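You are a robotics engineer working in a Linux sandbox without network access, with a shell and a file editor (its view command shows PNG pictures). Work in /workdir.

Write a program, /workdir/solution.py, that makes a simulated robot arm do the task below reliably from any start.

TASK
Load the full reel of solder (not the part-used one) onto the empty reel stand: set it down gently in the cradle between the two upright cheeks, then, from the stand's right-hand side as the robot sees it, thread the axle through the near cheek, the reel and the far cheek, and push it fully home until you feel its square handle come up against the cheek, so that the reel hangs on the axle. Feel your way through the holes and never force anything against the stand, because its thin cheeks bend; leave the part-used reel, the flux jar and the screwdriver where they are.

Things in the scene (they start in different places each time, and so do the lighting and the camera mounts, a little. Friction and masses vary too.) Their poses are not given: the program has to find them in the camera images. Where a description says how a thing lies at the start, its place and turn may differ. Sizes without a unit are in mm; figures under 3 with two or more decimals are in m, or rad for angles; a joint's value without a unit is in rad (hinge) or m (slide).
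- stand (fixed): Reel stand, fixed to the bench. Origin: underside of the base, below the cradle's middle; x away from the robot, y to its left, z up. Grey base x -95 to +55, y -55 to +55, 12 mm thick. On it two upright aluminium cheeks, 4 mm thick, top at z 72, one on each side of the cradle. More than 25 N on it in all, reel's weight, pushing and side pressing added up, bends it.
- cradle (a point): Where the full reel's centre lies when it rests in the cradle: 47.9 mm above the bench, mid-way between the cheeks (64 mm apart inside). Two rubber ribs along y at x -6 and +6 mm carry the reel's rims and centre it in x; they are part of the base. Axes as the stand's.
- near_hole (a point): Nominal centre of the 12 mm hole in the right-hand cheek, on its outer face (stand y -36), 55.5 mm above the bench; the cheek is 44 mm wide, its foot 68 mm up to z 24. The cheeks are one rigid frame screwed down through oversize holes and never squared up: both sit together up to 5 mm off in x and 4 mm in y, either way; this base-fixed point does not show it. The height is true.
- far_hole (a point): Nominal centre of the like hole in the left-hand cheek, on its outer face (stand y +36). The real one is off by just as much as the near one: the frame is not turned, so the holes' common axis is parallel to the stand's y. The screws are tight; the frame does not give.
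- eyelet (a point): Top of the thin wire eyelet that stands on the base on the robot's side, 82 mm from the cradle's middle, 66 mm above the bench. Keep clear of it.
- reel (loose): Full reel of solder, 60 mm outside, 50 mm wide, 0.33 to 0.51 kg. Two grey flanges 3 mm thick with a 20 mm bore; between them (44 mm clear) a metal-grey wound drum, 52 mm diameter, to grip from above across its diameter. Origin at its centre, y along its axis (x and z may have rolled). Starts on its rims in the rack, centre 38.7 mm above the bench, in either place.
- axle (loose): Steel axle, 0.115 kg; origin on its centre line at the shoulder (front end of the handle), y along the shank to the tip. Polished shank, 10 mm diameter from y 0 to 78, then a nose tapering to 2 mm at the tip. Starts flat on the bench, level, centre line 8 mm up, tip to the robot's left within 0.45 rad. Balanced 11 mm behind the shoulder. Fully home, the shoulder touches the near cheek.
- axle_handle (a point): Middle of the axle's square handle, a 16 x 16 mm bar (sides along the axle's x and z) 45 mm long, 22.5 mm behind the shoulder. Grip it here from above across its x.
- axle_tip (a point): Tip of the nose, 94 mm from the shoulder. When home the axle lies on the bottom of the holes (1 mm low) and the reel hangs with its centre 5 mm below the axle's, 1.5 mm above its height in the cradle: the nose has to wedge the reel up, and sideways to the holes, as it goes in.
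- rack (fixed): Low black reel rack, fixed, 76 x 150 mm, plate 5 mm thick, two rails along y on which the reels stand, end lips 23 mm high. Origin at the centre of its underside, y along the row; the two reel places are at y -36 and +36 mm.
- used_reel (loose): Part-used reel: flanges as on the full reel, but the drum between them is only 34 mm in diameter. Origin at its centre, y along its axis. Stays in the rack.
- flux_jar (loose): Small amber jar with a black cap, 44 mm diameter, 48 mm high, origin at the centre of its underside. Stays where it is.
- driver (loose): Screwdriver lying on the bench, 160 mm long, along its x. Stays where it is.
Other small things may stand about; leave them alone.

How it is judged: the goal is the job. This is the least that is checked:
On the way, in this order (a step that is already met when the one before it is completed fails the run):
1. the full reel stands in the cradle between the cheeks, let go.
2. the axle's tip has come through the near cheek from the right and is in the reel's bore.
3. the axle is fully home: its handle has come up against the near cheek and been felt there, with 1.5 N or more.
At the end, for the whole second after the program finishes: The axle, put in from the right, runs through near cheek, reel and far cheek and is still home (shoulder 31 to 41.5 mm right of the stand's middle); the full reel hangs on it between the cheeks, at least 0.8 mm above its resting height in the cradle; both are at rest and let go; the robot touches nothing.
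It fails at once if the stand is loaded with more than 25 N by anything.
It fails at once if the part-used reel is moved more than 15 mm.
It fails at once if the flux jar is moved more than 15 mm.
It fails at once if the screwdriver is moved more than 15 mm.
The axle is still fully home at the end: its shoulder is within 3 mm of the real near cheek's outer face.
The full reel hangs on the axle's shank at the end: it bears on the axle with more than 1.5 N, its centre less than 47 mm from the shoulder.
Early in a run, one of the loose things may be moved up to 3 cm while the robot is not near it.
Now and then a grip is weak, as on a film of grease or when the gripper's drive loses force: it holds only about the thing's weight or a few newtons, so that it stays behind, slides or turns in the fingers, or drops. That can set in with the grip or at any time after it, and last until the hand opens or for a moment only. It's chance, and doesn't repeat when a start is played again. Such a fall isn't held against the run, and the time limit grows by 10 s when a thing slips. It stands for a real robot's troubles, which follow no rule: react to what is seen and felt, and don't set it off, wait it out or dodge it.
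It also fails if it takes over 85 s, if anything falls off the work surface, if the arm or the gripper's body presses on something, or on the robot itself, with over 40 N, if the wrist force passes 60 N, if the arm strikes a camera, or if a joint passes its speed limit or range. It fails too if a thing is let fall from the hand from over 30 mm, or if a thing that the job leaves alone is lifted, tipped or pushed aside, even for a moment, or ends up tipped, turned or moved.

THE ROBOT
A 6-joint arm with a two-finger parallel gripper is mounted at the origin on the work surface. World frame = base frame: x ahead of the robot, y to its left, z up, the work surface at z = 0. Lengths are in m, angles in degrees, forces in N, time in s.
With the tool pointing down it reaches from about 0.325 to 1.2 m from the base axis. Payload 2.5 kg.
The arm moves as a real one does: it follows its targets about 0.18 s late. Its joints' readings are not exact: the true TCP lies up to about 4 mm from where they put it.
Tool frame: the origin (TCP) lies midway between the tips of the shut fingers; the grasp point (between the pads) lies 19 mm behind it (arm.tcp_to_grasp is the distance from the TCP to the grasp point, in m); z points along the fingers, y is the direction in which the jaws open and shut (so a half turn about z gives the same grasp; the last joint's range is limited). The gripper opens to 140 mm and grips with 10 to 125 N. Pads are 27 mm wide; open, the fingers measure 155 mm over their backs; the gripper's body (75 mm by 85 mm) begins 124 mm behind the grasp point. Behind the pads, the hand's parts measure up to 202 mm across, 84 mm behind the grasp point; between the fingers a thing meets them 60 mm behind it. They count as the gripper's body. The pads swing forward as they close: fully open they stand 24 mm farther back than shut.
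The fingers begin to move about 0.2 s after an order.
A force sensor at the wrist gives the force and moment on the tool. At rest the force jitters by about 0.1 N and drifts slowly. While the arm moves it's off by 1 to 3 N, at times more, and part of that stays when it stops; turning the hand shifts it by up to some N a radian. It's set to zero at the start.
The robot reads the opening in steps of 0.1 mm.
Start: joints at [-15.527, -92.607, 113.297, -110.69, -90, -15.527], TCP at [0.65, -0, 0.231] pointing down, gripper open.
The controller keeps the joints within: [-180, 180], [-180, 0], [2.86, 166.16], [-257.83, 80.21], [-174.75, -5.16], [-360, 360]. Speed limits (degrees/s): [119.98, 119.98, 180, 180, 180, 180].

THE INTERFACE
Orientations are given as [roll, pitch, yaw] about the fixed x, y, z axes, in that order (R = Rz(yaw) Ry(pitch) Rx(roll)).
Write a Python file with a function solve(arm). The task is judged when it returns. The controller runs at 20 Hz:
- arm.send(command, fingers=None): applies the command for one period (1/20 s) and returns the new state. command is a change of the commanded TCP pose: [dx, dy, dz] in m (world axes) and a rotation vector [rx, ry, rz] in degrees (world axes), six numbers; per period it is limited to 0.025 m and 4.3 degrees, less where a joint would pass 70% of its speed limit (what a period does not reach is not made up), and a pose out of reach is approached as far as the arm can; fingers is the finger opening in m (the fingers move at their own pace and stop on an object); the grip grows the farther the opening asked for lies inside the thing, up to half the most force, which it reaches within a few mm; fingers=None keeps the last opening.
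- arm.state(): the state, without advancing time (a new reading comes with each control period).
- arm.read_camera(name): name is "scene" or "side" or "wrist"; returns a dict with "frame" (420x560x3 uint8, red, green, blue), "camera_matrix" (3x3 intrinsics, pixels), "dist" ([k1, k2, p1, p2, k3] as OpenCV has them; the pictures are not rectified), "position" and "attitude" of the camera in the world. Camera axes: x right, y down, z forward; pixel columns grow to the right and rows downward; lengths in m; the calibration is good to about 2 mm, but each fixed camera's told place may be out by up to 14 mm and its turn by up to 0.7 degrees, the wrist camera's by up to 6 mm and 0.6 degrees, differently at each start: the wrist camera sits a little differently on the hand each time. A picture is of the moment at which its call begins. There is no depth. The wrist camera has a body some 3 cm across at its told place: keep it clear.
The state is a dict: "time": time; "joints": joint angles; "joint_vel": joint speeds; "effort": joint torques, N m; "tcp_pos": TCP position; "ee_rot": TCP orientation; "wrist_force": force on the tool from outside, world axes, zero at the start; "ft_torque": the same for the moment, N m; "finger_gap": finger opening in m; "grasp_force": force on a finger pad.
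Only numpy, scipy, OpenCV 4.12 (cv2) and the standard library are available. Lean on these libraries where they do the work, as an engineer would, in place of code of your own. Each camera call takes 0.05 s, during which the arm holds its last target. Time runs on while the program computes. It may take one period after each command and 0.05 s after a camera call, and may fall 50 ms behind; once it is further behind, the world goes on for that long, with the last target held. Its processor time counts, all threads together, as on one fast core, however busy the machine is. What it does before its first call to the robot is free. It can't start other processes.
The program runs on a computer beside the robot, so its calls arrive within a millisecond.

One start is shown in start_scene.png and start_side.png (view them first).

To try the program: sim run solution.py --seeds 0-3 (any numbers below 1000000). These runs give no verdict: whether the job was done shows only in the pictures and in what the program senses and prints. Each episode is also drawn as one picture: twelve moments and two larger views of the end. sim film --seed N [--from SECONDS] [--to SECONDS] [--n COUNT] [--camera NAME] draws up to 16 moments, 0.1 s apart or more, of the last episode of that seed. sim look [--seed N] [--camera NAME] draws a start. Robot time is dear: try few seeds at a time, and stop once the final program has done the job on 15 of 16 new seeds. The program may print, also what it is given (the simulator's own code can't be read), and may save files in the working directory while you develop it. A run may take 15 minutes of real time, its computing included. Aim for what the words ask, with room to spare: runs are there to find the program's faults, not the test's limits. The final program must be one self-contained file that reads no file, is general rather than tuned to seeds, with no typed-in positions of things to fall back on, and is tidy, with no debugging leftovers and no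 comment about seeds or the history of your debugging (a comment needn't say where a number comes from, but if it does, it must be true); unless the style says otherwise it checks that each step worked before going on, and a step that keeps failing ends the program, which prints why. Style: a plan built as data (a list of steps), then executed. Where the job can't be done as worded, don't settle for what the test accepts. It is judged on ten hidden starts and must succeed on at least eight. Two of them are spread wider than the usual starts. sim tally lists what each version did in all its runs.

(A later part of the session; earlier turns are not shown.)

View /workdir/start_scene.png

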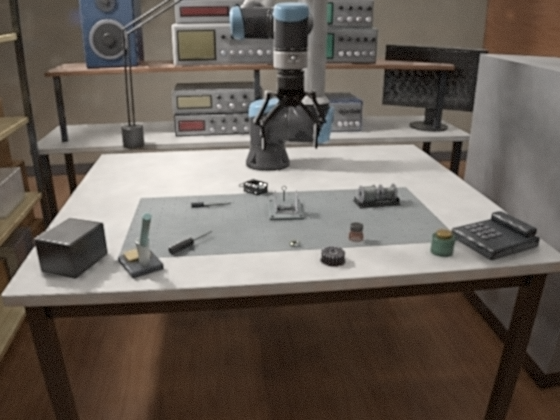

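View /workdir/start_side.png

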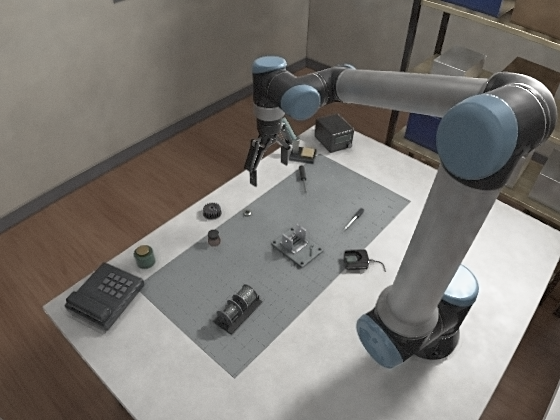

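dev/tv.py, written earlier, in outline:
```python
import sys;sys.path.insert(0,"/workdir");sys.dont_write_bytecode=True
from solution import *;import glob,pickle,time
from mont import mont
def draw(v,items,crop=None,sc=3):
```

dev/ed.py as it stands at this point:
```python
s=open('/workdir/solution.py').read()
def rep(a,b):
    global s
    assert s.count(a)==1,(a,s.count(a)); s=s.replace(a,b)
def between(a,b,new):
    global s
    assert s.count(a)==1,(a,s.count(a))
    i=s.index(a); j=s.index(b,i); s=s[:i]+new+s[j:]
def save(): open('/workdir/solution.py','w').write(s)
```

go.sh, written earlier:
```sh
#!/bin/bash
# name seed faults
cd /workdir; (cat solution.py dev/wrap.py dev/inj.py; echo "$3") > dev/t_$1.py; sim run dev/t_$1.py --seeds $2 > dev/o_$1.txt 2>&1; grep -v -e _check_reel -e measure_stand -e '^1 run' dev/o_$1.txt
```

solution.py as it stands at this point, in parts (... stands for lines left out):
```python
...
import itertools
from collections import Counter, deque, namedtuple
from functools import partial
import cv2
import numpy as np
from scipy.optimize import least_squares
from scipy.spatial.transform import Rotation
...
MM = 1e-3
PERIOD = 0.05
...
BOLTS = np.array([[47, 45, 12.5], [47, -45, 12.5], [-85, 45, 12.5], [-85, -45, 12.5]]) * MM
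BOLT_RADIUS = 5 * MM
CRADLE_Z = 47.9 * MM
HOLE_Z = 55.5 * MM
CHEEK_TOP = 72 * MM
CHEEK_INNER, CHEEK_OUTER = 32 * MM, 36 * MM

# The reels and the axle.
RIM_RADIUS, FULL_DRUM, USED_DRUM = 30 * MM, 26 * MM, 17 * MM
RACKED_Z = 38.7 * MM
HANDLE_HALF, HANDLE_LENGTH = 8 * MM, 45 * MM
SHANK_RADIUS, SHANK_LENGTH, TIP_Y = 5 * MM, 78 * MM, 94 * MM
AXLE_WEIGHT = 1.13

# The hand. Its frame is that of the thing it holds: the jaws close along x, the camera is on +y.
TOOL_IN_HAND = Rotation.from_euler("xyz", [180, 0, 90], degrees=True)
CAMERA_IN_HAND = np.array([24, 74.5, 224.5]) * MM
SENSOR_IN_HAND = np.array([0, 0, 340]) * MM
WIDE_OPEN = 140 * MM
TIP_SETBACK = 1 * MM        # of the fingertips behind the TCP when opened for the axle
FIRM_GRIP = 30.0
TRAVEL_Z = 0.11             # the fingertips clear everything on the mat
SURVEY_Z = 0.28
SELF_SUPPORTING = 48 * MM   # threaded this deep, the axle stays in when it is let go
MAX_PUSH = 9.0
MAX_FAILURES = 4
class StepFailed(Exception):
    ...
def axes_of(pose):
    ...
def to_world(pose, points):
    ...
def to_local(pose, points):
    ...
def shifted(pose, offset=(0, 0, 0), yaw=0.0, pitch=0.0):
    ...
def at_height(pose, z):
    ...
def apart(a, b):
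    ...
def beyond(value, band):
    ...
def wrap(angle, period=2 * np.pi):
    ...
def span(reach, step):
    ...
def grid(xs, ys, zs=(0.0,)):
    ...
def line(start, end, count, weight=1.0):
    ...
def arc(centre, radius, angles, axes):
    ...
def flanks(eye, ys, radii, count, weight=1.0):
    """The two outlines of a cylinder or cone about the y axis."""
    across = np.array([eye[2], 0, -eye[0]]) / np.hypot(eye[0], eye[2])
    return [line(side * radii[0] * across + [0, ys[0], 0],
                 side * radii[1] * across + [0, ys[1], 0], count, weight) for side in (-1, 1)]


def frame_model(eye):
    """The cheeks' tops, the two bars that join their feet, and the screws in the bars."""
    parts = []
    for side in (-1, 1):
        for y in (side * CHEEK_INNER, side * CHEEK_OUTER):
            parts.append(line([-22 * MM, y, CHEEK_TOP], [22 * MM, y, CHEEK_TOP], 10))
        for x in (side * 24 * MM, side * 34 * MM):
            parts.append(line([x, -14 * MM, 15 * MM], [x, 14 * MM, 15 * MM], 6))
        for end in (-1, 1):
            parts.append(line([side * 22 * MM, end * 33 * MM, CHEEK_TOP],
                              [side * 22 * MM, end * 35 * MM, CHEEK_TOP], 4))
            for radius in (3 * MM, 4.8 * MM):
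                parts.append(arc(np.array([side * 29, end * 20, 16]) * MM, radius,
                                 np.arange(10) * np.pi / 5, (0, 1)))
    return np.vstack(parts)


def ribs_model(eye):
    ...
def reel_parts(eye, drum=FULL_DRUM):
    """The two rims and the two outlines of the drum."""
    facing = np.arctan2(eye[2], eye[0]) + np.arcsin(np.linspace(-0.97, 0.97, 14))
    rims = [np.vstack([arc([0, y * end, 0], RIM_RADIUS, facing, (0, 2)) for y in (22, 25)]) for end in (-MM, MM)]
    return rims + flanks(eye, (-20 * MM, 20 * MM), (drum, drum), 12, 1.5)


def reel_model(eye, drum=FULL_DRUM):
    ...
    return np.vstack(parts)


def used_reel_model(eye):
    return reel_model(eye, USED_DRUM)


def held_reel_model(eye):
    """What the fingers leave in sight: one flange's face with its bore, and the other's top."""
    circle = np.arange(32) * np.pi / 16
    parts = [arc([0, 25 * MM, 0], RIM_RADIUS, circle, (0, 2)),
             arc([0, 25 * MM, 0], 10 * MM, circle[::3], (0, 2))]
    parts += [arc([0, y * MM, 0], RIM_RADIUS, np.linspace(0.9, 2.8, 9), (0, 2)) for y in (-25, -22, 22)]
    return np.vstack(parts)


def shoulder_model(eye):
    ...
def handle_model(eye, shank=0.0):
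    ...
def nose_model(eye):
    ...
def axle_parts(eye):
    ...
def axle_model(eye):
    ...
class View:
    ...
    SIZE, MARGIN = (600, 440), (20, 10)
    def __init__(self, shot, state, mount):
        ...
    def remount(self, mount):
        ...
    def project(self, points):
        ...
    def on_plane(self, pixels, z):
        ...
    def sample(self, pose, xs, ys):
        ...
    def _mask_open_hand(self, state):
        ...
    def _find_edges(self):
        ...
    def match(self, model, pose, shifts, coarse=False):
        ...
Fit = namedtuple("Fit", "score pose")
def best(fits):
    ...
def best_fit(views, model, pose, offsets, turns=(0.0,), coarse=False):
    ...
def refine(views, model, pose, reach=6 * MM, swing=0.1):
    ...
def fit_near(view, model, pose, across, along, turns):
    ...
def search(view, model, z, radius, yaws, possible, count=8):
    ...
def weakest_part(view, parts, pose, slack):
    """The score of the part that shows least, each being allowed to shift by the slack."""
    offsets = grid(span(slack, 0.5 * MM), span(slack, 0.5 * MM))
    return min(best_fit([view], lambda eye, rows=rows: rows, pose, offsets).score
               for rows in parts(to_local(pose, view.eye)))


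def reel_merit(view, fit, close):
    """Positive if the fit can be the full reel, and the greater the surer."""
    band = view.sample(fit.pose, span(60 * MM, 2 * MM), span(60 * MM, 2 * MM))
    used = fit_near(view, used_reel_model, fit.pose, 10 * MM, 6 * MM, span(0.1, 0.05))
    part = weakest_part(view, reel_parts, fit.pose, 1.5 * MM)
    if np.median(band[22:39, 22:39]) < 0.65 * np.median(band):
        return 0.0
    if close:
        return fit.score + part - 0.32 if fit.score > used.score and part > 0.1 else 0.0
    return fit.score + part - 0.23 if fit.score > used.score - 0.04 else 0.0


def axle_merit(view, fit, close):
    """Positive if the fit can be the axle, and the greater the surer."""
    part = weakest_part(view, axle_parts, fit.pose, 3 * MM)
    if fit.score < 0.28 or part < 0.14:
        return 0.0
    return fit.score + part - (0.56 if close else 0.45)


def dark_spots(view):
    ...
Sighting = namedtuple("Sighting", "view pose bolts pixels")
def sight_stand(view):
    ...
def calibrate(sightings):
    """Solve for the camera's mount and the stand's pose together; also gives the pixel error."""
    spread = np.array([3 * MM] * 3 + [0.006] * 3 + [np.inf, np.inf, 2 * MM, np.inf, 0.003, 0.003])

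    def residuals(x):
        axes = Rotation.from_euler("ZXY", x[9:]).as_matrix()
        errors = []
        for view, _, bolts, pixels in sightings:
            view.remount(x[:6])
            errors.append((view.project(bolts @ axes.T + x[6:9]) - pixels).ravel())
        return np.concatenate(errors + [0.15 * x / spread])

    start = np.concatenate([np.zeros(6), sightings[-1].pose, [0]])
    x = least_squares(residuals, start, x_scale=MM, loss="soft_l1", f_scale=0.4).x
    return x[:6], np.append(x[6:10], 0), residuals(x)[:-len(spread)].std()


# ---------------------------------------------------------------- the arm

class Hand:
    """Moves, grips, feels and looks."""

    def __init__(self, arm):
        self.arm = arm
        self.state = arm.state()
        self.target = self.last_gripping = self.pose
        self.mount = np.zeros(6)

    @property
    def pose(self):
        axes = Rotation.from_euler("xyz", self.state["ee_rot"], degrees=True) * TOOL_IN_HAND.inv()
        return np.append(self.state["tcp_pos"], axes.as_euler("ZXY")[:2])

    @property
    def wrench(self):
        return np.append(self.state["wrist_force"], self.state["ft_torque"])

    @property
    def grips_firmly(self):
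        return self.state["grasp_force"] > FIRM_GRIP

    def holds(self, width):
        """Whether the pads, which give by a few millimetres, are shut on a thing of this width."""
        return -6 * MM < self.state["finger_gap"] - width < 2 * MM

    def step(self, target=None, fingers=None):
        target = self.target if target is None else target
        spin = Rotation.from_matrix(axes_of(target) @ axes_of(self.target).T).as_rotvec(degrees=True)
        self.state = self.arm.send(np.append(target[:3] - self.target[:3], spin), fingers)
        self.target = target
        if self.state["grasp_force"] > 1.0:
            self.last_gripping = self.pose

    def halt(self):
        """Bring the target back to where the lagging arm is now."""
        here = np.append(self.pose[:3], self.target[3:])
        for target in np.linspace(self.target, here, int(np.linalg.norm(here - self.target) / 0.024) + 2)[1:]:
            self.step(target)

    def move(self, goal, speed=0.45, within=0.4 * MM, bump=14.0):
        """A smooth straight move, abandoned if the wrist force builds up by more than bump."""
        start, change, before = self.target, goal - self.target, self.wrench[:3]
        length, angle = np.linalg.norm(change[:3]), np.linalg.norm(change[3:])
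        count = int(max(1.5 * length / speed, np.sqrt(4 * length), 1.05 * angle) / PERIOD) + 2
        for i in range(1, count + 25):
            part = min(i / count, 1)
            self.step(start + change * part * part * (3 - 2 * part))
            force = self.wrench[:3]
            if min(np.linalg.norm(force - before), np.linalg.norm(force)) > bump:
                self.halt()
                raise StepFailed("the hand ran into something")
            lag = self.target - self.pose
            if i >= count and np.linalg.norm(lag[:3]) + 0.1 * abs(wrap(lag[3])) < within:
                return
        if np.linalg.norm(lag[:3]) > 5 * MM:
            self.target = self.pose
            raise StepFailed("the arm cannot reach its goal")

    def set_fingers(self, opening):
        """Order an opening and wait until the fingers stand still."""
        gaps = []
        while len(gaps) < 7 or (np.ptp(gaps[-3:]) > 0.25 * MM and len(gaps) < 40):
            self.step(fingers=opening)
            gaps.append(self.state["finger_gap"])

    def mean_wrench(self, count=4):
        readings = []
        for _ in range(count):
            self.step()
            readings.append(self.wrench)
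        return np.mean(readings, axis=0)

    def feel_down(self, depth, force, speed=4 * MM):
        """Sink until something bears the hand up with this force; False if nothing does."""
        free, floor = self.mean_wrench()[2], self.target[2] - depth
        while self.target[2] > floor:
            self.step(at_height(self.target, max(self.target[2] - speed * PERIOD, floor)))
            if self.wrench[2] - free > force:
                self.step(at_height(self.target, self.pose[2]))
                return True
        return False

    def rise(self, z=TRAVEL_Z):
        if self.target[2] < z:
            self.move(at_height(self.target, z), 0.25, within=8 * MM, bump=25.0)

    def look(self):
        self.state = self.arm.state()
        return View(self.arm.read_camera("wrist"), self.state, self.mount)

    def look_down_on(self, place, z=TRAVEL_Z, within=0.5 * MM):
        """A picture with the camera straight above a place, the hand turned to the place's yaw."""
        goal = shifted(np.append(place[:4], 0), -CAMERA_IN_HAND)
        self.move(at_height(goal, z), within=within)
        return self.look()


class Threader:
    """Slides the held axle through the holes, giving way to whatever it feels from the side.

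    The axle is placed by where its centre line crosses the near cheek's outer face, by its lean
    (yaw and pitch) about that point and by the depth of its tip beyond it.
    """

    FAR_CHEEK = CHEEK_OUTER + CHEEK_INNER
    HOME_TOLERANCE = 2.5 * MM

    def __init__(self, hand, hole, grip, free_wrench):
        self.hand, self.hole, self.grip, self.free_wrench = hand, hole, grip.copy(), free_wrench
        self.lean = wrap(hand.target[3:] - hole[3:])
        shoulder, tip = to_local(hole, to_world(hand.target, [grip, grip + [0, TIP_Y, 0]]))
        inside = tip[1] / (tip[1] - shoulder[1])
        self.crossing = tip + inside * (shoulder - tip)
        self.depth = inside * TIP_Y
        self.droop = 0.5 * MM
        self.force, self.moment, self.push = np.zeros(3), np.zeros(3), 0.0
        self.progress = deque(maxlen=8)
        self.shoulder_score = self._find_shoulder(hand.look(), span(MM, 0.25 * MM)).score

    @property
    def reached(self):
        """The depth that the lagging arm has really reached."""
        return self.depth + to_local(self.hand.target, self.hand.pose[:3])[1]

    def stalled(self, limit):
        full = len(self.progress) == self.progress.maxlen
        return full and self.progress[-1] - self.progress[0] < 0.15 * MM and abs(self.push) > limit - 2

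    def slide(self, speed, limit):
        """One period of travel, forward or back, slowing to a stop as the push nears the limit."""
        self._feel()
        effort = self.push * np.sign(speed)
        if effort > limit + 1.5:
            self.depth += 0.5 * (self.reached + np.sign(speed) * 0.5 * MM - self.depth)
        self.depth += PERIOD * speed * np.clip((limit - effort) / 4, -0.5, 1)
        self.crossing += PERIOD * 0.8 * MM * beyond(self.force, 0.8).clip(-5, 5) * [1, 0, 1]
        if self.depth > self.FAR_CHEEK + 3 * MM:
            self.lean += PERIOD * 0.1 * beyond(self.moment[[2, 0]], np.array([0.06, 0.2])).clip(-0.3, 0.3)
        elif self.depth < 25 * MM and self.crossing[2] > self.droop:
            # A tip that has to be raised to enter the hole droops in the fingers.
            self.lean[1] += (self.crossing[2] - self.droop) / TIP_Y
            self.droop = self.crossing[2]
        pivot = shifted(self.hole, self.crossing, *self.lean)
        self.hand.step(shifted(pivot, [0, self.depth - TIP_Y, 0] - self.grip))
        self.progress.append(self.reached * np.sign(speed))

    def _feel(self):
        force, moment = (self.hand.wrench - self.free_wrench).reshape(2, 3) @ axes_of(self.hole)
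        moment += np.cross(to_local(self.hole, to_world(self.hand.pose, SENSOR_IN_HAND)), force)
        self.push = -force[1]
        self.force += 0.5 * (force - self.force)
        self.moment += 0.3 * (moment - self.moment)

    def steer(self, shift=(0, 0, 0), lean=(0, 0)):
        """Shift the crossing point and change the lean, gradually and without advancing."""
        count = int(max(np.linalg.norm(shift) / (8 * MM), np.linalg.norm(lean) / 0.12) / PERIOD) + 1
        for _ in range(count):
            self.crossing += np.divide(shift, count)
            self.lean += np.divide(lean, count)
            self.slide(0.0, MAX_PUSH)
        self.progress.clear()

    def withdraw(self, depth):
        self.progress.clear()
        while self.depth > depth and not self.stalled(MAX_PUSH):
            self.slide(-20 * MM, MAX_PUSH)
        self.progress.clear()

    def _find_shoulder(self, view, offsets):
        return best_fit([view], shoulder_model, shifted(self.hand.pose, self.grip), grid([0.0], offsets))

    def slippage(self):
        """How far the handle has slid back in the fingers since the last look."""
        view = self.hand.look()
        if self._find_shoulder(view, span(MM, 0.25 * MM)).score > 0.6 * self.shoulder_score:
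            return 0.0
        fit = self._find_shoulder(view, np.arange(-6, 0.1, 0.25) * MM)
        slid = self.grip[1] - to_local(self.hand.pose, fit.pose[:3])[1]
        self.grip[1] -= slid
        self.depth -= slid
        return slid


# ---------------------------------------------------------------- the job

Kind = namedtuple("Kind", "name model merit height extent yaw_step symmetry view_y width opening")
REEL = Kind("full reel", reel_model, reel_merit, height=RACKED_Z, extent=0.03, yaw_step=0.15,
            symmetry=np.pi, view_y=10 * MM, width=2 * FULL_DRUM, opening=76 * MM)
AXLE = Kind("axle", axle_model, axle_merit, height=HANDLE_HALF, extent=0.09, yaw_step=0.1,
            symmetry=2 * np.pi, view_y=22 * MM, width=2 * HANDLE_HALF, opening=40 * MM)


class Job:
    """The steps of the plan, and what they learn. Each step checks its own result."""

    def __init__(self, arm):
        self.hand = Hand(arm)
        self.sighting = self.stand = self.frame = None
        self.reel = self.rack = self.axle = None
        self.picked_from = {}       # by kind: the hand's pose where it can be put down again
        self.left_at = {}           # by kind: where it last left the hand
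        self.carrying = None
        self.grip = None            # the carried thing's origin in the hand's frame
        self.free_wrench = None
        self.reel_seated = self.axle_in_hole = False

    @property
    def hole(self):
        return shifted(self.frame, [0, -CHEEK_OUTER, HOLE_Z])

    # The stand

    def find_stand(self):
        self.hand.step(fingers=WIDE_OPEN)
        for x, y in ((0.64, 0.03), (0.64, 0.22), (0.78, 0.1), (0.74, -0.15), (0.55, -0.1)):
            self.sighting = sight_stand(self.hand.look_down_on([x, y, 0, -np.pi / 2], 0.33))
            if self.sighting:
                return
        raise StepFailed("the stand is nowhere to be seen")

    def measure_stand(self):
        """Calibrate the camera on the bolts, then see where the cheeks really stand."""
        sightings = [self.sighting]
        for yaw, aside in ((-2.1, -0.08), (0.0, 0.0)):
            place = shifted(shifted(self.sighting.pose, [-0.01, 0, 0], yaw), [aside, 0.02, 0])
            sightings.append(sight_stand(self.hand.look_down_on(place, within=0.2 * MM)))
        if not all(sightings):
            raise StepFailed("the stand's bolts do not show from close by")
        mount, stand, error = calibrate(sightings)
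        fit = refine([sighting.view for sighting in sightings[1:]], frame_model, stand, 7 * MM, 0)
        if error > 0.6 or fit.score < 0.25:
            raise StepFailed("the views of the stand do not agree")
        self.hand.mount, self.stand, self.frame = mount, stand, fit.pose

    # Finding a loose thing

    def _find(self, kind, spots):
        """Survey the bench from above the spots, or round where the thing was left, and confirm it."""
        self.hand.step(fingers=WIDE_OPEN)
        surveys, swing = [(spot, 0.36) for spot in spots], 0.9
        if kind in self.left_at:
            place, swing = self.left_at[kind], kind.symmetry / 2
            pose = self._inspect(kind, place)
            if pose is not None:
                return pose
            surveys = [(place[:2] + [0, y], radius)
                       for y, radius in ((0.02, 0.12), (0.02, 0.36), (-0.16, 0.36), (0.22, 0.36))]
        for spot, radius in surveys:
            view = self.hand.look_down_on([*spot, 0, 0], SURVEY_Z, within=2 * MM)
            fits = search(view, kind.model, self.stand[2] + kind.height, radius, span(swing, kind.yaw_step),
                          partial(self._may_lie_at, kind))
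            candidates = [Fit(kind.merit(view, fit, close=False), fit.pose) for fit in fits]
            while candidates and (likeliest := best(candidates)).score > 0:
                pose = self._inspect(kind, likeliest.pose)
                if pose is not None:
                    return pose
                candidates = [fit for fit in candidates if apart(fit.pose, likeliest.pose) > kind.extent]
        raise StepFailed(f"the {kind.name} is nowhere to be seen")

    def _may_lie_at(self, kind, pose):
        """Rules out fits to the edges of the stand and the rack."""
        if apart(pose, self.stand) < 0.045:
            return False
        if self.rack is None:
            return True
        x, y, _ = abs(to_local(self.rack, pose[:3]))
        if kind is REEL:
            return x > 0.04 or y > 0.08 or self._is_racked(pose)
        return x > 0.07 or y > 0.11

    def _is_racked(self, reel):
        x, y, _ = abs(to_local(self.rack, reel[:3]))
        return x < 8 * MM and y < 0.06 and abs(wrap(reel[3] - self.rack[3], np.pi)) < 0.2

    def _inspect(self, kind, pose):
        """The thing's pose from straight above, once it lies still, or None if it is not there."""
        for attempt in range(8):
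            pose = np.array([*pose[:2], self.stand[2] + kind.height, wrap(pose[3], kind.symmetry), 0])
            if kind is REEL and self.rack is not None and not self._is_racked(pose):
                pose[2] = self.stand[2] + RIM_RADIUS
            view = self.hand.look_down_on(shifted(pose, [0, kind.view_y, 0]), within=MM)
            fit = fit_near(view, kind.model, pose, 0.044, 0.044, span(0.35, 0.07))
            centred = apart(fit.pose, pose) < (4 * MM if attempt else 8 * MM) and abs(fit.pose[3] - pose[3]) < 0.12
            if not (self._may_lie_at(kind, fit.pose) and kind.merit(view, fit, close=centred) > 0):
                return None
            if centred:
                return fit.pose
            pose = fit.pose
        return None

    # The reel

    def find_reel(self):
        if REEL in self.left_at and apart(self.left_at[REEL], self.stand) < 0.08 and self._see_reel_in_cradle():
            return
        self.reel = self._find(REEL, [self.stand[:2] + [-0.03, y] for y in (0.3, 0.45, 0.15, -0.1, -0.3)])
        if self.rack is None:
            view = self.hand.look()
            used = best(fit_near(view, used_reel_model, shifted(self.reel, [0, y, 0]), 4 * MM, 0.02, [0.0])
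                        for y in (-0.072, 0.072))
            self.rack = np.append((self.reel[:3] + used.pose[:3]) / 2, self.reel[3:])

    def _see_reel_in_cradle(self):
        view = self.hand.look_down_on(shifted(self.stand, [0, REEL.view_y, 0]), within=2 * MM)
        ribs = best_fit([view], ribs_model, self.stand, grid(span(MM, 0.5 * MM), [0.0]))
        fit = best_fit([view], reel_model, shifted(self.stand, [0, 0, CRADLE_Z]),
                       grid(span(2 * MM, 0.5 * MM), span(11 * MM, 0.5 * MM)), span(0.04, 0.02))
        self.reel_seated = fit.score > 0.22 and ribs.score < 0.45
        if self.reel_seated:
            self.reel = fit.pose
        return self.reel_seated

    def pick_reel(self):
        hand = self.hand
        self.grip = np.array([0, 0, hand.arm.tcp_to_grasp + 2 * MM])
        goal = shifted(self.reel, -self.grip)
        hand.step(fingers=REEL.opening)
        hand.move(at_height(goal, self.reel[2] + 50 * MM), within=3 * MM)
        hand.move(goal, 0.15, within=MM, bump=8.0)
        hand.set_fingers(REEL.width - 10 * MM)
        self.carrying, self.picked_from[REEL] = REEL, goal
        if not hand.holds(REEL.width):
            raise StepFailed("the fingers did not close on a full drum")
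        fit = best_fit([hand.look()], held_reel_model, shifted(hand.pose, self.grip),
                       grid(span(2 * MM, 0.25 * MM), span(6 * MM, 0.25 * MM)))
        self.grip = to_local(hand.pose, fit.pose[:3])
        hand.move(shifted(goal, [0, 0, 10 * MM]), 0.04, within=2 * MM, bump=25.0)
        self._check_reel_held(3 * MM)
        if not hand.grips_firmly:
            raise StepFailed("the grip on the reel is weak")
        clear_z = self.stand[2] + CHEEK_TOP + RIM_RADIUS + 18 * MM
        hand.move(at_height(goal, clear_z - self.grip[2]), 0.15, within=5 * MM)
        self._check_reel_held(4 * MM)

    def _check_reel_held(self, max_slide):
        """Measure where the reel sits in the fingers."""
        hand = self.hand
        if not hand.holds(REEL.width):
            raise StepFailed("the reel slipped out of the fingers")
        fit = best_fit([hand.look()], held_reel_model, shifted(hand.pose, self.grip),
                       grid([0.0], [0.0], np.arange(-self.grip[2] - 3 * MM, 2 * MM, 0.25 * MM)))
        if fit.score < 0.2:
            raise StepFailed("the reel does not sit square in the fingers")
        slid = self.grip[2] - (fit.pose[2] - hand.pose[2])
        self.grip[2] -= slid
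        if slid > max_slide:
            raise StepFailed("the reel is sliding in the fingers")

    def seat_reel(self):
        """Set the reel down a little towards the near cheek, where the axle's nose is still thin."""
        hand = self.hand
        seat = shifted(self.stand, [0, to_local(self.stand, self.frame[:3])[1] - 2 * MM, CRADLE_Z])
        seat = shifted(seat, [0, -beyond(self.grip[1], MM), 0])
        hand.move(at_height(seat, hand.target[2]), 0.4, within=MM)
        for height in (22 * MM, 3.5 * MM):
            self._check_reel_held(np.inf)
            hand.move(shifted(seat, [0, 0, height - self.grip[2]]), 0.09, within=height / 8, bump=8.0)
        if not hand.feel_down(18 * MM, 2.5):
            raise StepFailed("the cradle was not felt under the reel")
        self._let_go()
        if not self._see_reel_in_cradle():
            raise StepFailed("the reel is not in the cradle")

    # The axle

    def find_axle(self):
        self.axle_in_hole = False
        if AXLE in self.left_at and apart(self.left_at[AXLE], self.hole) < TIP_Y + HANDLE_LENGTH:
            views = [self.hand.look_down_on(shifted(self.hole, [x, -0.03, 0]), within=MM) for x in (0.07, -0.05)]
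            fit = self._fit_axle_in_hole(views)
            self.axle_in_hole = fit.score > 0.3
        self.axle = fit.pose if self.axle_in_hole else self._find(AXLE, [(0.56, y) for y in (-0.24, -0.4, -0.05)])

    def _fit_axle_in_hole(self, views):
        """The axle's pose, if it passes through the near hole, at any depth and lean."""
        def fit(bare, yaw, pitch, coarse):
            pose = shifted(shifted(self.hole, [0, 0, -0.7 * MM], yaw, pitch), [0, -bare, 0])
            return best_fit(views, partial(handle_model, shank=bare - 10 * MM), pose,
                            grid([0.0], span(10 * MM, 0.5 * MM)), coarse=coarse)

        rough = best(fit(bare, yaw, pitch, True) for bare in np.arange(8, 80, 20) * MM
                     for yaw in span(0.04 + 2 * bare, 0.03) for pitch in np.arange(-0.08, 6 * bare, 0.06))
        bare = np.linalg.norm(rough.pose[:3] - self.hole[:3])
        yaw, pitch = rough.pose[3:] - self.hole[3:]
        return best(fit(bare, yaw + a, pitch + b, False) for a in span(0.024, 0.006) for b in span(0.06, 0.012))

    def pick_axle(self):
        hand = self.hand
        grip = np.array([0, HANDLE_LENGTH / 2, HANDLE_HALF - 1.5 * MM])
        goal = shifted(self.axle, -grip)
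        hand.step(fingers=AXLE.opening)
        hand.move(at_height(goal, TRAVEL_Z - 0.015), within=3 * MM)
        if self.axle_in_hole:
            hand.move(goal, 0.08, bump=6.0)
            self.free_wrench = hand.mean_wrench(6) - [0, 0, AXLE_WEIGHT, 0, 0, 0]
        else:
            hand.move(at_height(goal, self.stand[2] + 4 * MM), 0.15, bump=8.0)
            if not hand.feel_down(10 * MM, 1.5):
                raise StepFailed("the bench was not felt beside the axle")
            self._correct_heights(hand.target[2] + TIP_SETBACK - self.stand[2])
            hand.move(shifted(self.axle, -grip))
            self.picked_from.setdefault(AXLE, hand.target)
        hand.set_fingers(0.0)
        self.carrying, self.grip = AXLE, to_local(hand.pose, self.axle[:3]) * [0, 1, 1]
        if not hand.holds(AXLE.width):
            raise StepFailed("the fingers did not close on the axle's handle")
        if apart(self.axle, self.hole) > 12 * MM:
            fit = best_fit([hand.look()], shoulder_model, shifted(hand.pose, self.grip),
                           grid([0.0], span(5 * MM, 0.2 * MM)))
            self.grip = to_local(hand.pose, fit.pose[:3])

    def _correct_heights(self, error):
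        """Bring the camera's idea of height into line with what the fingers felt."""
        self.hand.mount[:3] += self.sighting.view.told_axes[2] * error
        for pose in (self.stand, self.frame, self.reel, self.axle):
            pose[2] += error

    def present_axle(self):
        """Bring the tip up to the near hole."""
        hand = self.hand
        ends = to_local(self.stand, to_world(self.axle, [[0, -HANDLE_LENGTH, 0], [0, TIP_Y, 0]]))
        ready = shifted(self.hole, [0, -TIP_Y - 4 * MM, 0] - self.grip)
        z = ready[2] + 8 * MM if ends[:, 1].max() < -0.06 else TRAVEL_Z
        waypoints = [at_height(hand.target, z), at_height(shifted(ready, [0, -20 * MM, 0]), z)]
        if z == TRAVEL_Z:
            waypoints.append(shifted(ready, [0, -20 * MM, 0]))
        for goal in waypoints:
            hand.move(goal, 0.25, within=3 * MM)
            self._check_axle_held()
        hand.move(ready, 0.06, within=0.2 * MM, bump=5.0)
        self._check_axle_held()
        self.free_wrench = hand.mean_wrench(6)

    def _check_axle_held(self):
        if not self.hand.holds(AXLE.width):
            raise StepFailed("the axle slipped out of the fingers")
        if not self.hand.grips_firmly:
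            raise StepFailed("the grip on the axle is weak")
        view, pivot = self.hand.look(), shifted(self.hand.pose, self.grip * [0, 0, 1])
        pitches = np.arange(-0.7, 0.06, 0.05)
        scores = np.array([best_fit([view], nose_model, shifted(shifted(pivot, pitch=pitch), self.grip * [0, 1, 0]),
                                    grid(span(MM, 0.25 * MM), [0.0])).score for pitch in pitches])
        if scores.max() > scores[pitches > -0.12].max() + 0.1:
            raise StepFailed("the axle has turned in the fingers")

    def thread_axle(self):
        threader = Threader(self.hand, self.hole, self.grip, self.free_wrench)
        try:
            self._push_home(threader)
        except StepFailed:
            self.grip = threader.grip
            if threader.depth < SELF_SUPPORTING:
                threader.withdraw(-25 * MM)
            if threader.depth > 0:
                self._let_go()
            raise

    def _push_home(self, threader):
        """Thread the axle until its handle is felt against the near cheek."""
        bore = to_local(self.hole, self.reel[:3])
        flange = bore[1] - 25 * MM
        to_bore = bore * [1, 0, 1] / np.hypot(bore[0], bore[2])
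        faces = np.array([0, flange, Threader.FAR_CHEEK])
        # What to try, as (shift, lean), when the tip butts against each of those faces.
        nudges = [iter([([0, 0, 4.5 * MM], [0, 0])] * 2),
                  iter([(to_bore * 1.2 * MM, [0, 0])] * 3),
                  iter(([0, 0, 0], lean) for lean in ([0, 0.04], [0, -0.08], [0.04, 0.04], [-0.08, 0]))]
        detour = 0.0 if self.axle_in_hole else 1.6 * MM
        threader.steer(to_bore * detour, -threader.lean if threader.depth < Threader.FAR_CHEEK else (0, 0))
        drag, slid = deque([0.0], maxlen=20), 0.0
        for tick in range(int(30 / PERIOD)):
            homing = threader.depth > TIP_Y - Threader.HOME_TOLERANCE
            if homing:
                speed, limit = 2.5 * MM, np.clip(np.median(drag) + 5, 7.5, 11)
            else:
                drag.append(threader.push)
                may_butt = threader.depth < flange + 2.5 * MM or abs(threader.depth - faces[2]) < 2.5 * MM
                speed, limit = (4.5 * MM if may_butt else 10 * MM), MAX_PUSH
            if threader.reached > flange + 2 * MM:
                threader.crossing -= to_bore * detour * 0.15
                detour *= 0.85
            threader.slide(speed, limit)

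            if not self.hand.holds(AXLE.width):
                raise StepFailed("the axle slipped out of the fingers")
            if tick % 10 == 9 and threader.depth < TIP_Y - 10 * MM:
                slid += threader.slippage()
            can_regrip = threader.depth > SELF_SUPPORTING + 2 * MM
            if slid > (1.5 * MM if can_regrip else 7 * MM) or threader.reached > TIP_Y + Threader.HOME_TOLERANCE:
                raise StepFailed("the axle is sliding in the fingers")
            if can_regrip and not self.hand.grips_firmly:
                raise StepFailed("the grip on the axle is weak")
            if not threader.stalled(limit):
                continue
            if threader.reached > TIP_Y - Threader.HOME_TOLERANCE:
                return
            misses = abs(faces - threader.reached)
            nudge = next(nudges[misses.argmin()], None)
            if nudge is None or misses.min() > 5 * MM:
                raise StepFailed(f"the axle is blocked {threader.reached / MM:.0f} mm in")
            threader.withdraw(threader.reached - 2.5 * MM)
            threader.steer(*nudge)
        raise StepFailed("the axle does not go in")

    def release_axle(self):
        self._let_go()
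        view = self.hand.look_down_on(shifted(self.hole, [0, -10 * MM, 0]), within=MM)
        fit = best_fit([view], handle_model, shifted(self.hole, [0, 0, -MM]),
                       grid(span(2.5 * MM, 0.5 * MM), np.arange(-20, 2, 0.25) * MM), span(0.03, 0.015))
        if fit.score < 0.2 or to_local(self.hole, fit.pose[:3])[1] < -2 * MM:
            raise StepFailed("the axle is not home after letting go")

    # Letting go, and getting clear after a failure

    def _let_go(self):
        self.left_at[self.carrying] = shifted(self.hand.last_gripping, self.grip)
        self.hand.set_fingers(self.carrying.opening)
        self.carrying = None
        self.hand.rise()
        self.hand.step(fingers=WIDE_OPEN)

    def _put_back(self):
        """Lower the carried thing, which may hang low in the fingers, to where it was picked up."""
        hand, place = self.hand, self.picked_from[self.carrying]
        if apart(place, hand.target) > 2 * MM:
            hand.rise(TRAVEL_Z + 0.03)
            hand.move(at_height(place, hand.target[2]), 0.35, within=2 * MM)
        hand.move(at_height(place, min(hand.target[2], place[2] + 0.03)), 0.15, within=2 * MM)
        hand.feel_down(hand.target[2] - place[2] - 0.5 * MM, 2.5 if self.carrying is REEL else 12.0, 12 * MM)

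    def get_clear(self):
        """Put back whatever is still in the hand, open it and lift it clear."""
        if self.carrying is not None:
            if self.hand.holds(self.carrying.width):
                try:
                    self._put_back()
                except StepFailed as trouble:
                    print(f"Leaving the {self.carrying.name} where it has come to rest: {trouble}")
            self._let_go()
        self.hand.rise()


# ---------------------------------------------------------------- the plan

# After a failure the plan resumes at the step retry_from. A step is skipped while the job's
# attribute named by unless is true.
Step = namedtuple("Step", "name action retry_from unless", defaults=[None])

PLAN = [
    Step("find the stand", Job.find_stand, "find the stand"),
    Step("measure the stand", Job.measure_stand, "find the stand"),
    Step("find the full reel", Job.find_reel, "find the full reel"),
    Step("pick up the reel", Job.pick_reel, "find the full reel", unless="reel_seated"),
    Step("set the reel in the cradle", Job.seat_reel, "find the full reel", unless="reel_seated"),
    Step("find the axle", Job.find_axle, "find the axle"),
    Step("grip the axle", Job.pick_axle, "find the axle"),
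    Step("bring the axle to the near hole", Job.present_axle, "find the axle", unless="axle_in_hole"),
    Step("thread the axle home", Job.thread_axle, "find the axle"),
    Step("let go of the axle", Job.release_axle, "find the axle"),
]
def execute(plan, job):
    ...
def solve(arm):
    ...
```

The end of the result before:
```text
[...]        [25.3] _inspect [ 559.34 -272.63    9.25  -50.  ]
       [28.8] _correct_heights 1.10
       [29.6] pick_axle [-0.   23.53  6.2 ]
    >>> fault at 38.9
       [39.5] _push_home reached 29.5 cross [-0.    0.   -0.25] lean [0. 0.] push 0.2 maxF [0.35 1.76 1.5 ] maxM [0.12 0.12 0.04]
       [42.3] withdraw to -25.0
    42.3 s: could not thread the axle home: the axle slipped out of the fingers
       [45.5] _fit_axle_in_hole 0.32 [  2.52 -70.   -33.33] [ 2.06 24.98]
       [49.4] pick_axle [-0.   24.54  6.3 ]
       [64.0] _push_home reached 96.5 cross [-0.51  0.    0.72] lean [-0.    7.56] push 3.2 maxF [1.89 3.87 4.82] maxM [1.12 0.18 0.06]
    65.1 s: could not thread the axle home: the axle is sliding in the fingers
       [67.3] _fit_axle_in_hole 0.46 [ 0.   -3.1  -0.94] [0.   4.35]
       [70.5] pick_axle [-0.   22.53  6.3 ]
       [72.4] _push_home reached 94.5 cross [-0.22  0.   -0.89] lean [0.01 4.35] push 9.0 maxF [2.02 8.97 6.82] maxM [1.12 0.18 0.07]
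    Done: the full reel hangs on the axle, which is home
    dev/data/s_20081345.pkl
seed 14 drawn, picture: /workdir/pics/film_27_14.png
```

```bash
cd /workdir/dev; cat > t6.py <<'E'
from tv import *
from multiprocessing import Pool
def mk(fw,neg,inner,wind):
    def m(eye):
        facing = np.arctan2(eye[2], eye[0]) + np.arcsin(np.linspace(-0.97, 0.97, 14))
        P=[arc([0,y*MM,0],.03,facing,(0,2)) for y in (-25,-22,22,25)]
        if inner: P+=[arc([0,y,0],.026 if eye[1]/y<1 else .03,facing,(0,2)) for y in (-.022,.022)]*inner
        P+=flanks(eye,(-.02,.02),(.026,.026),12,fw)
        if neg:
            for y in(-.022,.022):
                for s in(-1,1): P.append(line([s*.034,y,0],[s*.046,y,0],4,-neg))
        if wind:
            for r in (.032,.037,.042): P+=flanks(eye,(-.02,.02),(r,r),6,-wind)
        return np.vstack(P)
    return m
M={'old':reel_model,'a':mk(.7,2,1,0),'b':mk(1,2,1,1),'c':mk(1.5,2,1,1.5),'d':mk(.5,3,2,1)}
T=np.array([.4895,.028,.0316,.055,0])
def work(k):
  out=[]
  for f in ('19769866','19987253'):
    for c in pickle.load(open('data/s_%s.pkl'%f,'rb'))[1]:
        if c['state']['time']<17 or c['state']['time']>50: continue
        v=View(c,c['state'],c['mount'])
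        if v.eye[2]<.4 and apart(v.eye,T)<.05:
            fit=fit_near(v,M[k],shifted(T,[.011,.005,0],.1),.044,.044,span(.35,.07)); out.append('C%.0f/%.2f'%(apart(fit.pose,T)*1e3,fit.score))
        elif v.eye[2]>.4 and apart(v.eye,T)<.1:
            F=search(v,M[k],.0316,.36,span(1.57,.15),lambda p:abs(p[0]-.48)>.08 or -.06<p[1]<.14); a=best(F); o=max(x.score for x in F if apart(x.pose,T)>.05)
            out.append('S%.0f/%.2f/%.2f'%(apart(a.pose,T)*1e3,a.score,o))
  return k+' '+' '.join(out)
print('\n'.join(Pool(4).map(work,list(M))))
E
OMP_NUM_THREADS=1 python3 t6.py
```

```text
old S1/0.23/0.21 C0/0.29 S1/0.23/0.22 C0/0.26 S3/0.23/0.21 C0/0.26 S11/0.24/0.20 C0/0.28 S17/0.25/0.20 C0/0.29 C17/0.23 S17/0.24/0.21 C1/0.28 S17/0.25/0.20 C0/0.26 C1/0.28 C0/0.24 C0/0.27 C0/0.25
a S45/0.23/0.22 C0/0.34 S0/0.25/0.21 C0/0.30 S1/0.25/0.21 C0/0.31 S2/0.28/0.21 C0/0.34 S11/0.26/0.21 C0/0.35 C1/0.32 S1/0.28/0.21 C1/0.34 S15/0.28/0.21 C0/0.34 C0/0.34 C0/0.28 C3/0.33 C0/0.30
b S13/0.22/0.21 C0/0.30 S46/0.23/0.21 C0/0.27 S49/0.22/0.21 C0/0.28 S49/0.24/0.21 C0/0.31 S12/0.26/0.19 C0/0.32 C0/0.28 S49/0.24/0.21 C1/0.31 S15/0.26/0.22 C0/0.31 C0/0.31 C1/0.26 C3/0.29 C0/0.26
c S250/0.23/0.23 C0/0.29 S46/0.22/0.22 C0/0.25 S250/0.22/0.22 C0/0.26 S49/0.24/0.23 C0/0.29 S12/0.26/0.23 C0/0.30 C0/0.26 S49/0.24/0.22 C1/0.29 S15/0.25/0.23 C0/0.29 C0/0.29 C1/0.25 C0/0.27 C0/0.24
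d S45/0.27/0.23 C0/0.34 S45/0.28/0.23 C4/0.29 S45/0.29/0.22 C3/0.32 S45/0.26/0.23 C0/0.35 S13/0.28/0.22 C0/0.37 C1/0.33 S45/0.26/0.24 C2/0.37 S15/0.31/0.25 C1/0.36 C3/0.36 C1/0.30 C3/0.35 C0/0.30
```

```bash
cd /workdir/dev; python3 - <<'E'
from ed import *
rep("def held_reel_model",'''def fallen_reel_model(eye):
    """On the grey mat the drum's outline is faint, and the seams with the flanges show best."""
    parts = reel_parts(eye)[:2] + flanks(eye, (-20 * MM, 20 * MM), (FULL_DRUM, FULL_DRUM), 12, 0.7)
    for y in (-22 * MM, 22 * MM):
        parts.append(arc([0, y, 0], FULL_DRUM if eye[1] / y < 1 else RIM_RADIUS, facing(eye), (0, 2)))
        parts += [line([34 * side, y, 0], [46 * side, y, 0], 4, -2.0) for side in (-MM, MM)]
    return np.vstack(parts)


def held_reel_model''')
rep("    facing = np.arctan2(eye[2], eye[0]) + np.arcsin(np.linspace(-0.97, 0.97, 14))\n","")
rep("RIM_RADIUS, facing, (0, 2)) for y in (22, 25)]) for end in (-MM, MM)]","RIM_RADIUS, facing(eye), (0, 2)) for y in (22, 25)])\n            for end in (-MM, MM)]")
rep("def frame_model",'''def facing(eye):
    """Angles about the y axis on the half of a circle that faces the camera."""
    return np.arctan2(eye[2], eye[0]) + np.arcsin(np.linspace(-0.97, 0.97, 14))


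def frame_model''')
between("def reel_merit","def axle_merit",'''# A merit is positive if the fit can be the thing, and the greater the surer. It is stricter in a
# close view from straight above.

def racked_reel_merit(view, fit, close):
    used = fit_near(view, used_reel_model, fit.pose, 10 * MM, 6 * MM, span(0.1, 0.05))
    part = weakest_part(view, reel_parts, fit.pose, 1.5 * MM)
    if close:
        return fit.score + part - 0.6 if fit.score > used.score and part > 0.2 else 0.0
    return fit.score + part - 0.35 if fit.score > used.score - 0.04 else 0.0


def fallen_reel_merit(view, fit, close):
    around = view.sample(fit.pose, span(60 * MM, 2 * MM), span(60 * MM, 2 * MM))
    drum = view.sample(fit.pose, span(16 * MM, 2 * MM), span(16 * MM, 2 * MM))
    part = weakest_part(view, reel_parts, fit.pose, 1.5 * MM)
    if np.median(drum) < 0.65 * np.median(around) or (close and part < 0.1):
        return 0.0
    return fit.score + 0.5 * part - (0.31 if close else 0.22)


''')
rep('    """Positive if the fit can be the axle, and the greater the surer."""\n','')
rep("reel_model, reel_merit,","reel_model, racked_reel_merit,")
rep('AXLE = Kind(','FALLEN_REEL = REEL._replace(model=fallen_reel_model, merit=fallen_reel_merit, height=RIM_RADIUS)\nAXLE = Kind(')
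between("    def _find(self, kind","        for spot, radius in surveys",'''    def _find(self, kind, surveys, swing=0.9):
        """Survey the bench round each (spot, radius) until the thing is confirmed from close by."""
''')
between("    def _may_lie_at","    def _inspect",'''    def _find_again(self, kind, place):
        """Look where the thing left the hand, then in widening surveys, however it may be turned."""
        pose = self._inspect(kind, place)
        if pose is not None:
            return pose
        surveys = [(place[:2] + [0, y], radius)
                   for y, radius in ((0.02, 0.12), (0.02, 0.36), (-0.16, 0.36), (0.22, 0.36))]
        return self._find(kind, surveys, kind.symmetry / 2)

    def _may_lie_at(self, kind, pose):
        """Rules out fits to the edges of the stand and the rack."""
        if apart(pose, self.stand) < 0.045:
            return False
        if self.rack is None:
            return True
        x, y, _ = abs(to_local(self.rack, pose[:3]))
        if kind is REEL:
            return x < 8 * MM and y < 0.06
        margin = 0.035 if kind is AXLE else 0.0
        return x > RACK_SIZE[0] / 2 + margin or y > RACK_SIZE[1] / 2 + margin

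''')
rep("RACKED_Z = 38.7 * MM\n","RACKED_Z, RACK_SIZE, RACK_PITCH = 38.7 * MM, (76 * MM, 150 * MM), 72 * MM\n")
rep("(-0.072, 0.072)","(-RACK_PITCH, RACK_PITCH)")
between("            if kind is REEL and self.rack is not None and not","            view = self.hand.look_down_on(shifted(pose, [0, kind.view_y","")
rep("0.044, 0.044, span","0.04, 0.052, span")
between("        if REEL in self.left_at and apart","            view = self.hand.look()\n            used",'''        left = self.left_at.get(REEL)
        if left is None:
            self.reel = self._find(REEL, [(self.stand[:2] + [-0.03, y], 0.36) for y in (0.3, 0.45, 0.15, -0.2)])
''')
rep('''self.reel[3:])

''','''self.reel[3:])
        elif apart(left, self.stand) > 0.08 or not self._see_reel_in_cradle():
            racked = self._inspect(REEL, self.reel) if apart(left, self.rack) < 0.1 else None
            self.reel = self._find_again(FALLEN_REEL, left) if racked is None else racked

''')
between("        if AXLE in self.left_at and apart","    def _fit_axle_in_hole",'''        left = self.left_at.get(AXLE)
        if left is None:
            self.axle = self._find(AXLE, [((0.56, y), 0.36) for y in (-0.26, -0.42, -0.05)])
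            return
        if apart(left, self.hole) < TIP_Y + HANDLE_LENGTH:
            views = [self.hand.look_down_on(shifted(self.hole, [x, -0.04, 0]), within=MM) for x in (0.07, -0.05)]
            fit = self._fit_axle_in_hole(views)
            self.axle_in_hole = fit.score > 0.27
        self.axle = fit.pose if self.axle_in_hole else self._find_again(AXLE, left)

''')
rep("        return best(fit(bare, yaw + a, pitch + b, False) for a in span(0.024, 0.006) for b in span(0.06, 0.012))",
'''        if pitch < 0.12 and bare < TIP_Y - SELF_SUPPORTING + 5 * MM:
            return best(fit(bare, yaw + a, 0.0, False) for a in span(0.024, 0.006))
        return best(fit(bare, yaw + a, pitch + b, False) for a in span(0.024, 0.006) for b in span(0.06, 0.012))''')
between("    def thread_axle","    def _push_home",'''    def thread_axle(self):
        hand = self.hand
        threader = Threader(hand, self.hole, self.grip, self.free_wrench)
        if threader.depth < SELF_SUPPORTING - 5 * MM and self.axle_in_hole:
            # Levelling a hanging axle shifts the force sensor's zero, so start afresh outside.
            threader.steer(lean=-threader.lean)
            threader.withdraw(-4 * MM)
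            hand.move(hand.target)
            threader = Threader(hand, self.hole, self.grip, hand.mean_wrench(6))
        try:
            self._push_home(threader)
        except StepFailed:
            self.grip = threader.grip
            if threader.depth < SELF_SUPPORTING:
                threader.withdraw(-25 * MM)
            if threader.depth > 0:
                self._let_go()
            raise

''')
rep("while self.depth > depth and not self.stalled(MAX_PUSH):","while self.depth > depth and self.hand.holds(2 * HANDLE_HALF) and not self.stalled(MAX_PUSH):")
rep("detour = 0.0 if self.axle_in_hole else 1.6 * MM","detour = 1.6 * MM if threader.depth < 0 else 0.0")
rep("            self.lean += PERIOD * 0.1 * beyond(self.moment[[2, 0]], np.array([0.06, 0.2])).clip(-0.3, 0.3)\n","            binding = beyond(self.moment[[2, 0]], np.array([0.06, 0.2])).clip(-0.3, 0.3)\n            self.lean = np.clip(self.lean + PERIOD * 0.1 * binding, -0.12, 0.12)\n")
save()
s=open('wrap.py').read().replace("AXLE=_v(","FALLEN_REEL=_v(FALLEN_REEL,reel_parts,.0015);AXLE=_v(");open('wrap.py','w').write(s)
E
cat >> inj.py <<'E'
def droop(p):
    global PLAN
    def fa(j):
        first=AXLE not in j.left_at; Job.find_axle(j)
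        if first: j.axle[4]=p; j.axle[2]+=.0225*p
    PLAN=[s._replace(action=fa) if s.name=='find the axle' else s for s in PLAN]
E
cat > th.py <<'E'
import sys,pickle,numpy as np,glob,os
np.set_printoptions(precision=2,suppress=True,linewidth=170,floatmode='fixed',threshold=99999)
f=sys.argv[2] if len(sys.argv)>2 else max(glob.glob('/workdir/dev/data/s_*'),key=os.path.getmtime)
print('t depth Fx Fy Fz Mx My Mz cx cz yaw pitch');print(np.array(pickle.load(open(f,'rb'))[2])[::int(sys.argv[1])])
E
./go.sh a 9 "fault(reel_at(.27),.060,1.5); fault(depth(55),.0162,spoof=True)"; ./go.sh b 15 "droop(.036)"; python3 th.py 8
```

```text
seed 9: ran (66.96 s, 1.81 s of it while the program computed)
  peaks (forces smoothed over 0.04 s; joint_speed as a share of its limit): {'wrist_N': 15.17, 'joint_speed': 0.5}
  printed:
       [8.8] verify full reel close=0 0.60 part 0.47 merit 0.72 [458.48 184.28 -30.  ]
       [8.8] verify full reel close=0 0.22 part 0.18 merit 0.05 [734.33 111.15 350.  ]
       [8.8] verify full reel close=0 0.22 part 0.18 merit 0.05 [734.73 111.02 330.  ]
       [10.6] verify full reel close=1 0.61 part 0.51 merit 0.52 [457.09 184.72 -35.  ]
       [10.6] _inspect [457.09 184.72  40.31 -35.  ]
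    >>> fault at 15.1
    16.2 s: could not set the reel in the cradle: the reel slipped out of the fingers
       [18.1] verify full reel close=0 0.29 part 0.19 merit 0.17 [488.89  29.29  48.25]
       [19.0] verify full reel close=1 0.30 part 0.18 merit 0.08 [488.52  28.86  63.25]
       [19.0] _inspect [488.52  28.86  31.61  63.25]
       [29.4] _see_reel_in_cradle True [-0.5  5.  47.9]
       [30.7] verify axle close=0 0.44 part 0.41 merit 0.40 [ 504.18 -298.84  690.  ]
       [33.2] verify axle close=1 0.47 part 0.51 merit 0.42 [ 501.7  -298.03  685.  ]
       [33.2] _inspect [ 501.7  -298.03    9.61  685.  ]
       [36.8] _correct_heights 0.56
       [37.7] pick_axle [ 0.   23.53  6.19]
    >>> fault at 50.2
       [50.8] slippage 3.2 at 59.4
       [50.8] _push_home reached 57.6 cross [-0.    0.   -0.59] lean [0. 0.] push 0.1 maxF [0.88 1.19 1.99] maxM [0.13 0.12 0.04]
    52.0 s: could not thread the axle home: the axle is sliding in the fingers
       [54.1] _fit_axle_in_hole 0.42 [ -0.22 -37.03  -0.7 ] [-0.34  0.  ]
       [57.2] pick_axle [ 0.   22.96  6.42]
       [63.5] _push_home reached 94.7 cross [-0.29 -0.   -0.18] lean [ 0.   -0.57] push 8.4 maxF [1.91 8.41 4.06] maxM [0.32 0.12 0.04]
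    Done: the full reel hangs on the axle, which is home
    dev/data/s_20337596.pkl
seed 9 drawn, picture: /workdir/pics/film_28_9.png
seed 15: ran (51.98 s, 1.68 s of it while the program computed)
  peaks (forces smoothed over 0.04 s; joint_speed as a share of its limit): {'wrist_N': 10.25, 'joint_speed': 0.5}
  printed:
       [7.2] verify full reel close=0 0.59 part 0.47 merit 0.71 [476.47 242.44 285.  ]
       [7.2] verify full reel close=0 0.59 part 0.47 merit 0.70 [476.39 242.43 285.  ]
       [7.2] verify full reel close=0 0.24 part 0.14 merit 0.03 [757.97 160.52 100.  ]
       [9.0] verify full reel close=1 0.58 part 0.43 merit 0.40 [475.78 242.66 290.  ]
       [9.0] _inspect [475.78 242.66  40.63 290.  ]
       [20.6] _see_reel_in_cradle True [-1.  -5.5 47.9]
       [22.1] verify axle close=0 0.48 part 0.29 merit 0.32 [ 472.71 -431.66 -375.  ]
       [22.1] verify axle close=0 0.48 part 0.29 merit 0.32 [ 472.9  -431.57 -375.  ]
       [24.6] verify axle close=1 0.43 part 0.44 merit 0.31 [ 470.73 -430.51 -355.  ]
       [24.6] _inspect [ 470.73 -430.51    9.93 -355.  ]
       [28.2] _correct_heights 0.90
       [29.0] pick_axle [-0.   25.5   6.22]
       [48.5] _push_home reached 95.1 cross [-0.02  0.    0.52] lean [0.   1.36] push 9.1 maxF [1.05 9.24 2.81] maxM [0.18 0.14 0.05]
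    Done: the full reel hangs on the axle, which is home
    dev/data/s_20399897.pkl
seed 15 drawn, picture: /workdir/pics/film_29_15.png
t depth Fx Fy Fz Mx My Mz cx cz yaw pitch
[[32.97 -3.96 -0.05 -0.05  0.02  0.00 -0.01 -0.00 -0.06 -0.31  0.00  0.00]
 [33.37 -3.66 -0.06 -0.15  0.11 -0.01 -0.01 -0.01 -0.29 -1.57  0.00  0.00]
 [33.82 -1.89 -0.19  0.15  0.41 -0.06 -0.04 -0.02 -0.29 -1.57  0.00  0.00]
 [34.22 -0.23  0.01 -0.55  0.07  0.12 -0.02 -0.01 -0.29 -1.57  0.00  0.00]
 [34.67  1.27 -0.44 -3.64  0.27  0.06 -0.04 -0.01 -0.29 -1.57  0.00  0.00]
 [35.12  2.53 -0.79 -9.20  0.23 -0.16  0.02  0.02 -0.29 -1.57  0.00  0.00]
 [35.57  3.98 -0.16 -1.16  2.66 -0.02 -0.05 -0.02 -0.29 -1.15  0.00  0.00]
 [36.02  5.87 -0.11 -1.04  2.54 -0.03 -0.01 -0.01 -0.29 -0.55  0.00  0.00]
 [36.42  7.55 -0.20 -1.36  2.54 -0.02 -0.05 -0.02 -0.29 -0.04  0.00  0.00]
 [36.87  9.36 -0.05 -0.89  2.18  0.02 -0.03 -0.01 -0.29  0.42  0.00  0.00]
 [37.32 11.43  0.09 -1.05  1.97  0.01  0.00 -0.01 -0.18  1.44  0.00  0.57]
 [37.77 15.49  0.24 -0.55  1.14 -0.03  0.07  0.02 -0.05  2.35  0.00  1.13]
 [38.22 19.65  0.12 -0.55  0.91  0.02  0.09  0.02 -0.01  2.66  0.00  1.31]
 [38.62 23.33  0.05 -0.91  0.23 -0.08  0.05  0.02 -0.00  2.73  0.00  1.36]
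 [39.07 27.36  0.05 -1.19 -0.47 -0.11  0.03  0.01 -0.00  2.75  0.00  1.36]
 [39.52 31.43 -0.29 -0.66 -0.96 -0.11 -0.06 -0.02 -0.00  2.73  0.00  1.36]
 [39.97 35.52 -0.20 -0.78 -1.22 -0.04 -0.04 -0.01 -0.00  2.58  0.00  1.36]
 [40.42 39.71  0.13 -1.08 -1.49 -0.01  0.05  0.01 -0.00  2.42  0.00  1.36]
 [40.82 43.40  0.04 -0.54 -1.42 -0.04  0.03  0.01 -0.00  2.17  0.00  1.36]
 [41.27 47.41  0.11 -0.61 -1.46 -0.03  0.07  0.01 -0.00  1.97  0.00  1.36]
 [41.72 51.44 -0.04 -0.49 -1.24 -0.12  0.02 -0.00 -0.00  1.85  0.00  1.36]
 [42.17 55.52 -0.19 -0.54 -1.46 -0.09 -0.04 -0.00 -0.00  1.67  0.00  1.36]
 [42.62 59.70 -0.02 -0.35 -1.28 -0.06  0.00 -0.00 -0.00  1.47  0.00  1.36]
 [43.02 63.40  0.07 -0.83 -1.17 -0.06  0.02  0.00 -0.00  1.32  0.00  1.36]
 [43.47 66.39 -0.18 -1.18 -1.19  0.02 -0.01 -0.00 -0.00  1.15  0.00  1.36]
 [43.92 68.23  0.01 -0.74 -1.04 -0.05  0.01 -0.00 -0.00  1.10  0.00  1.36]
 [44.37 70.07 -0.09 -0.64 -1.03 -0.11 -0.00  0.00 -0.00  0.98  0.00  1.36]
 [44.82 73.57 -0.12 -1.31 -1.01 -0.13  0.01  0.00 -0.00  0.90  0.00  1.36]
 [45.22 77.28  0.07 -1.34 -1.51 -0.11  0.09  0.02 -0.00  0.69  0.00  1.36]
 [45.67 81.26  0.01 -1.44 -1.02 -0.15  0.07  0.02 -0.00  0.61  0.00  1.36]
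 [46.07 85.11 -0.08 -3.12 -0.38 -0.06  0.10  0.03 -0.00  0.52  0.00  1.36]
 [46.47 89.18 -0.38 -2.02  0.59  0.01  0.10  0.05 -0.00  0.52  0.00  1.36]
 [46.87 91.81 -0.61 -2.17  0.39  0.07  0.00  0.04 -0.00  0.52  0.00  1.36]
 [47.27 92.87 -0.44 -2.36  0.31  0.10  0.03  0.04  0.00  0.52  0.00  1.36]
 [47.67 93.87 -0.72 -2.32  0.23  0.12 -0.05  0.03  0.00  0.52  0.00  1.36]
 [48.07 94.87 -0.53 -1.97  0.30  0.05 -0.01  0.03  0.00  0.52  0.00  1.36]
 [48.47 95.09 -1.05 -9.13 -0.72 -0.02  0.03  0.05 -0.01  0.52  0.00  1.36]]
```

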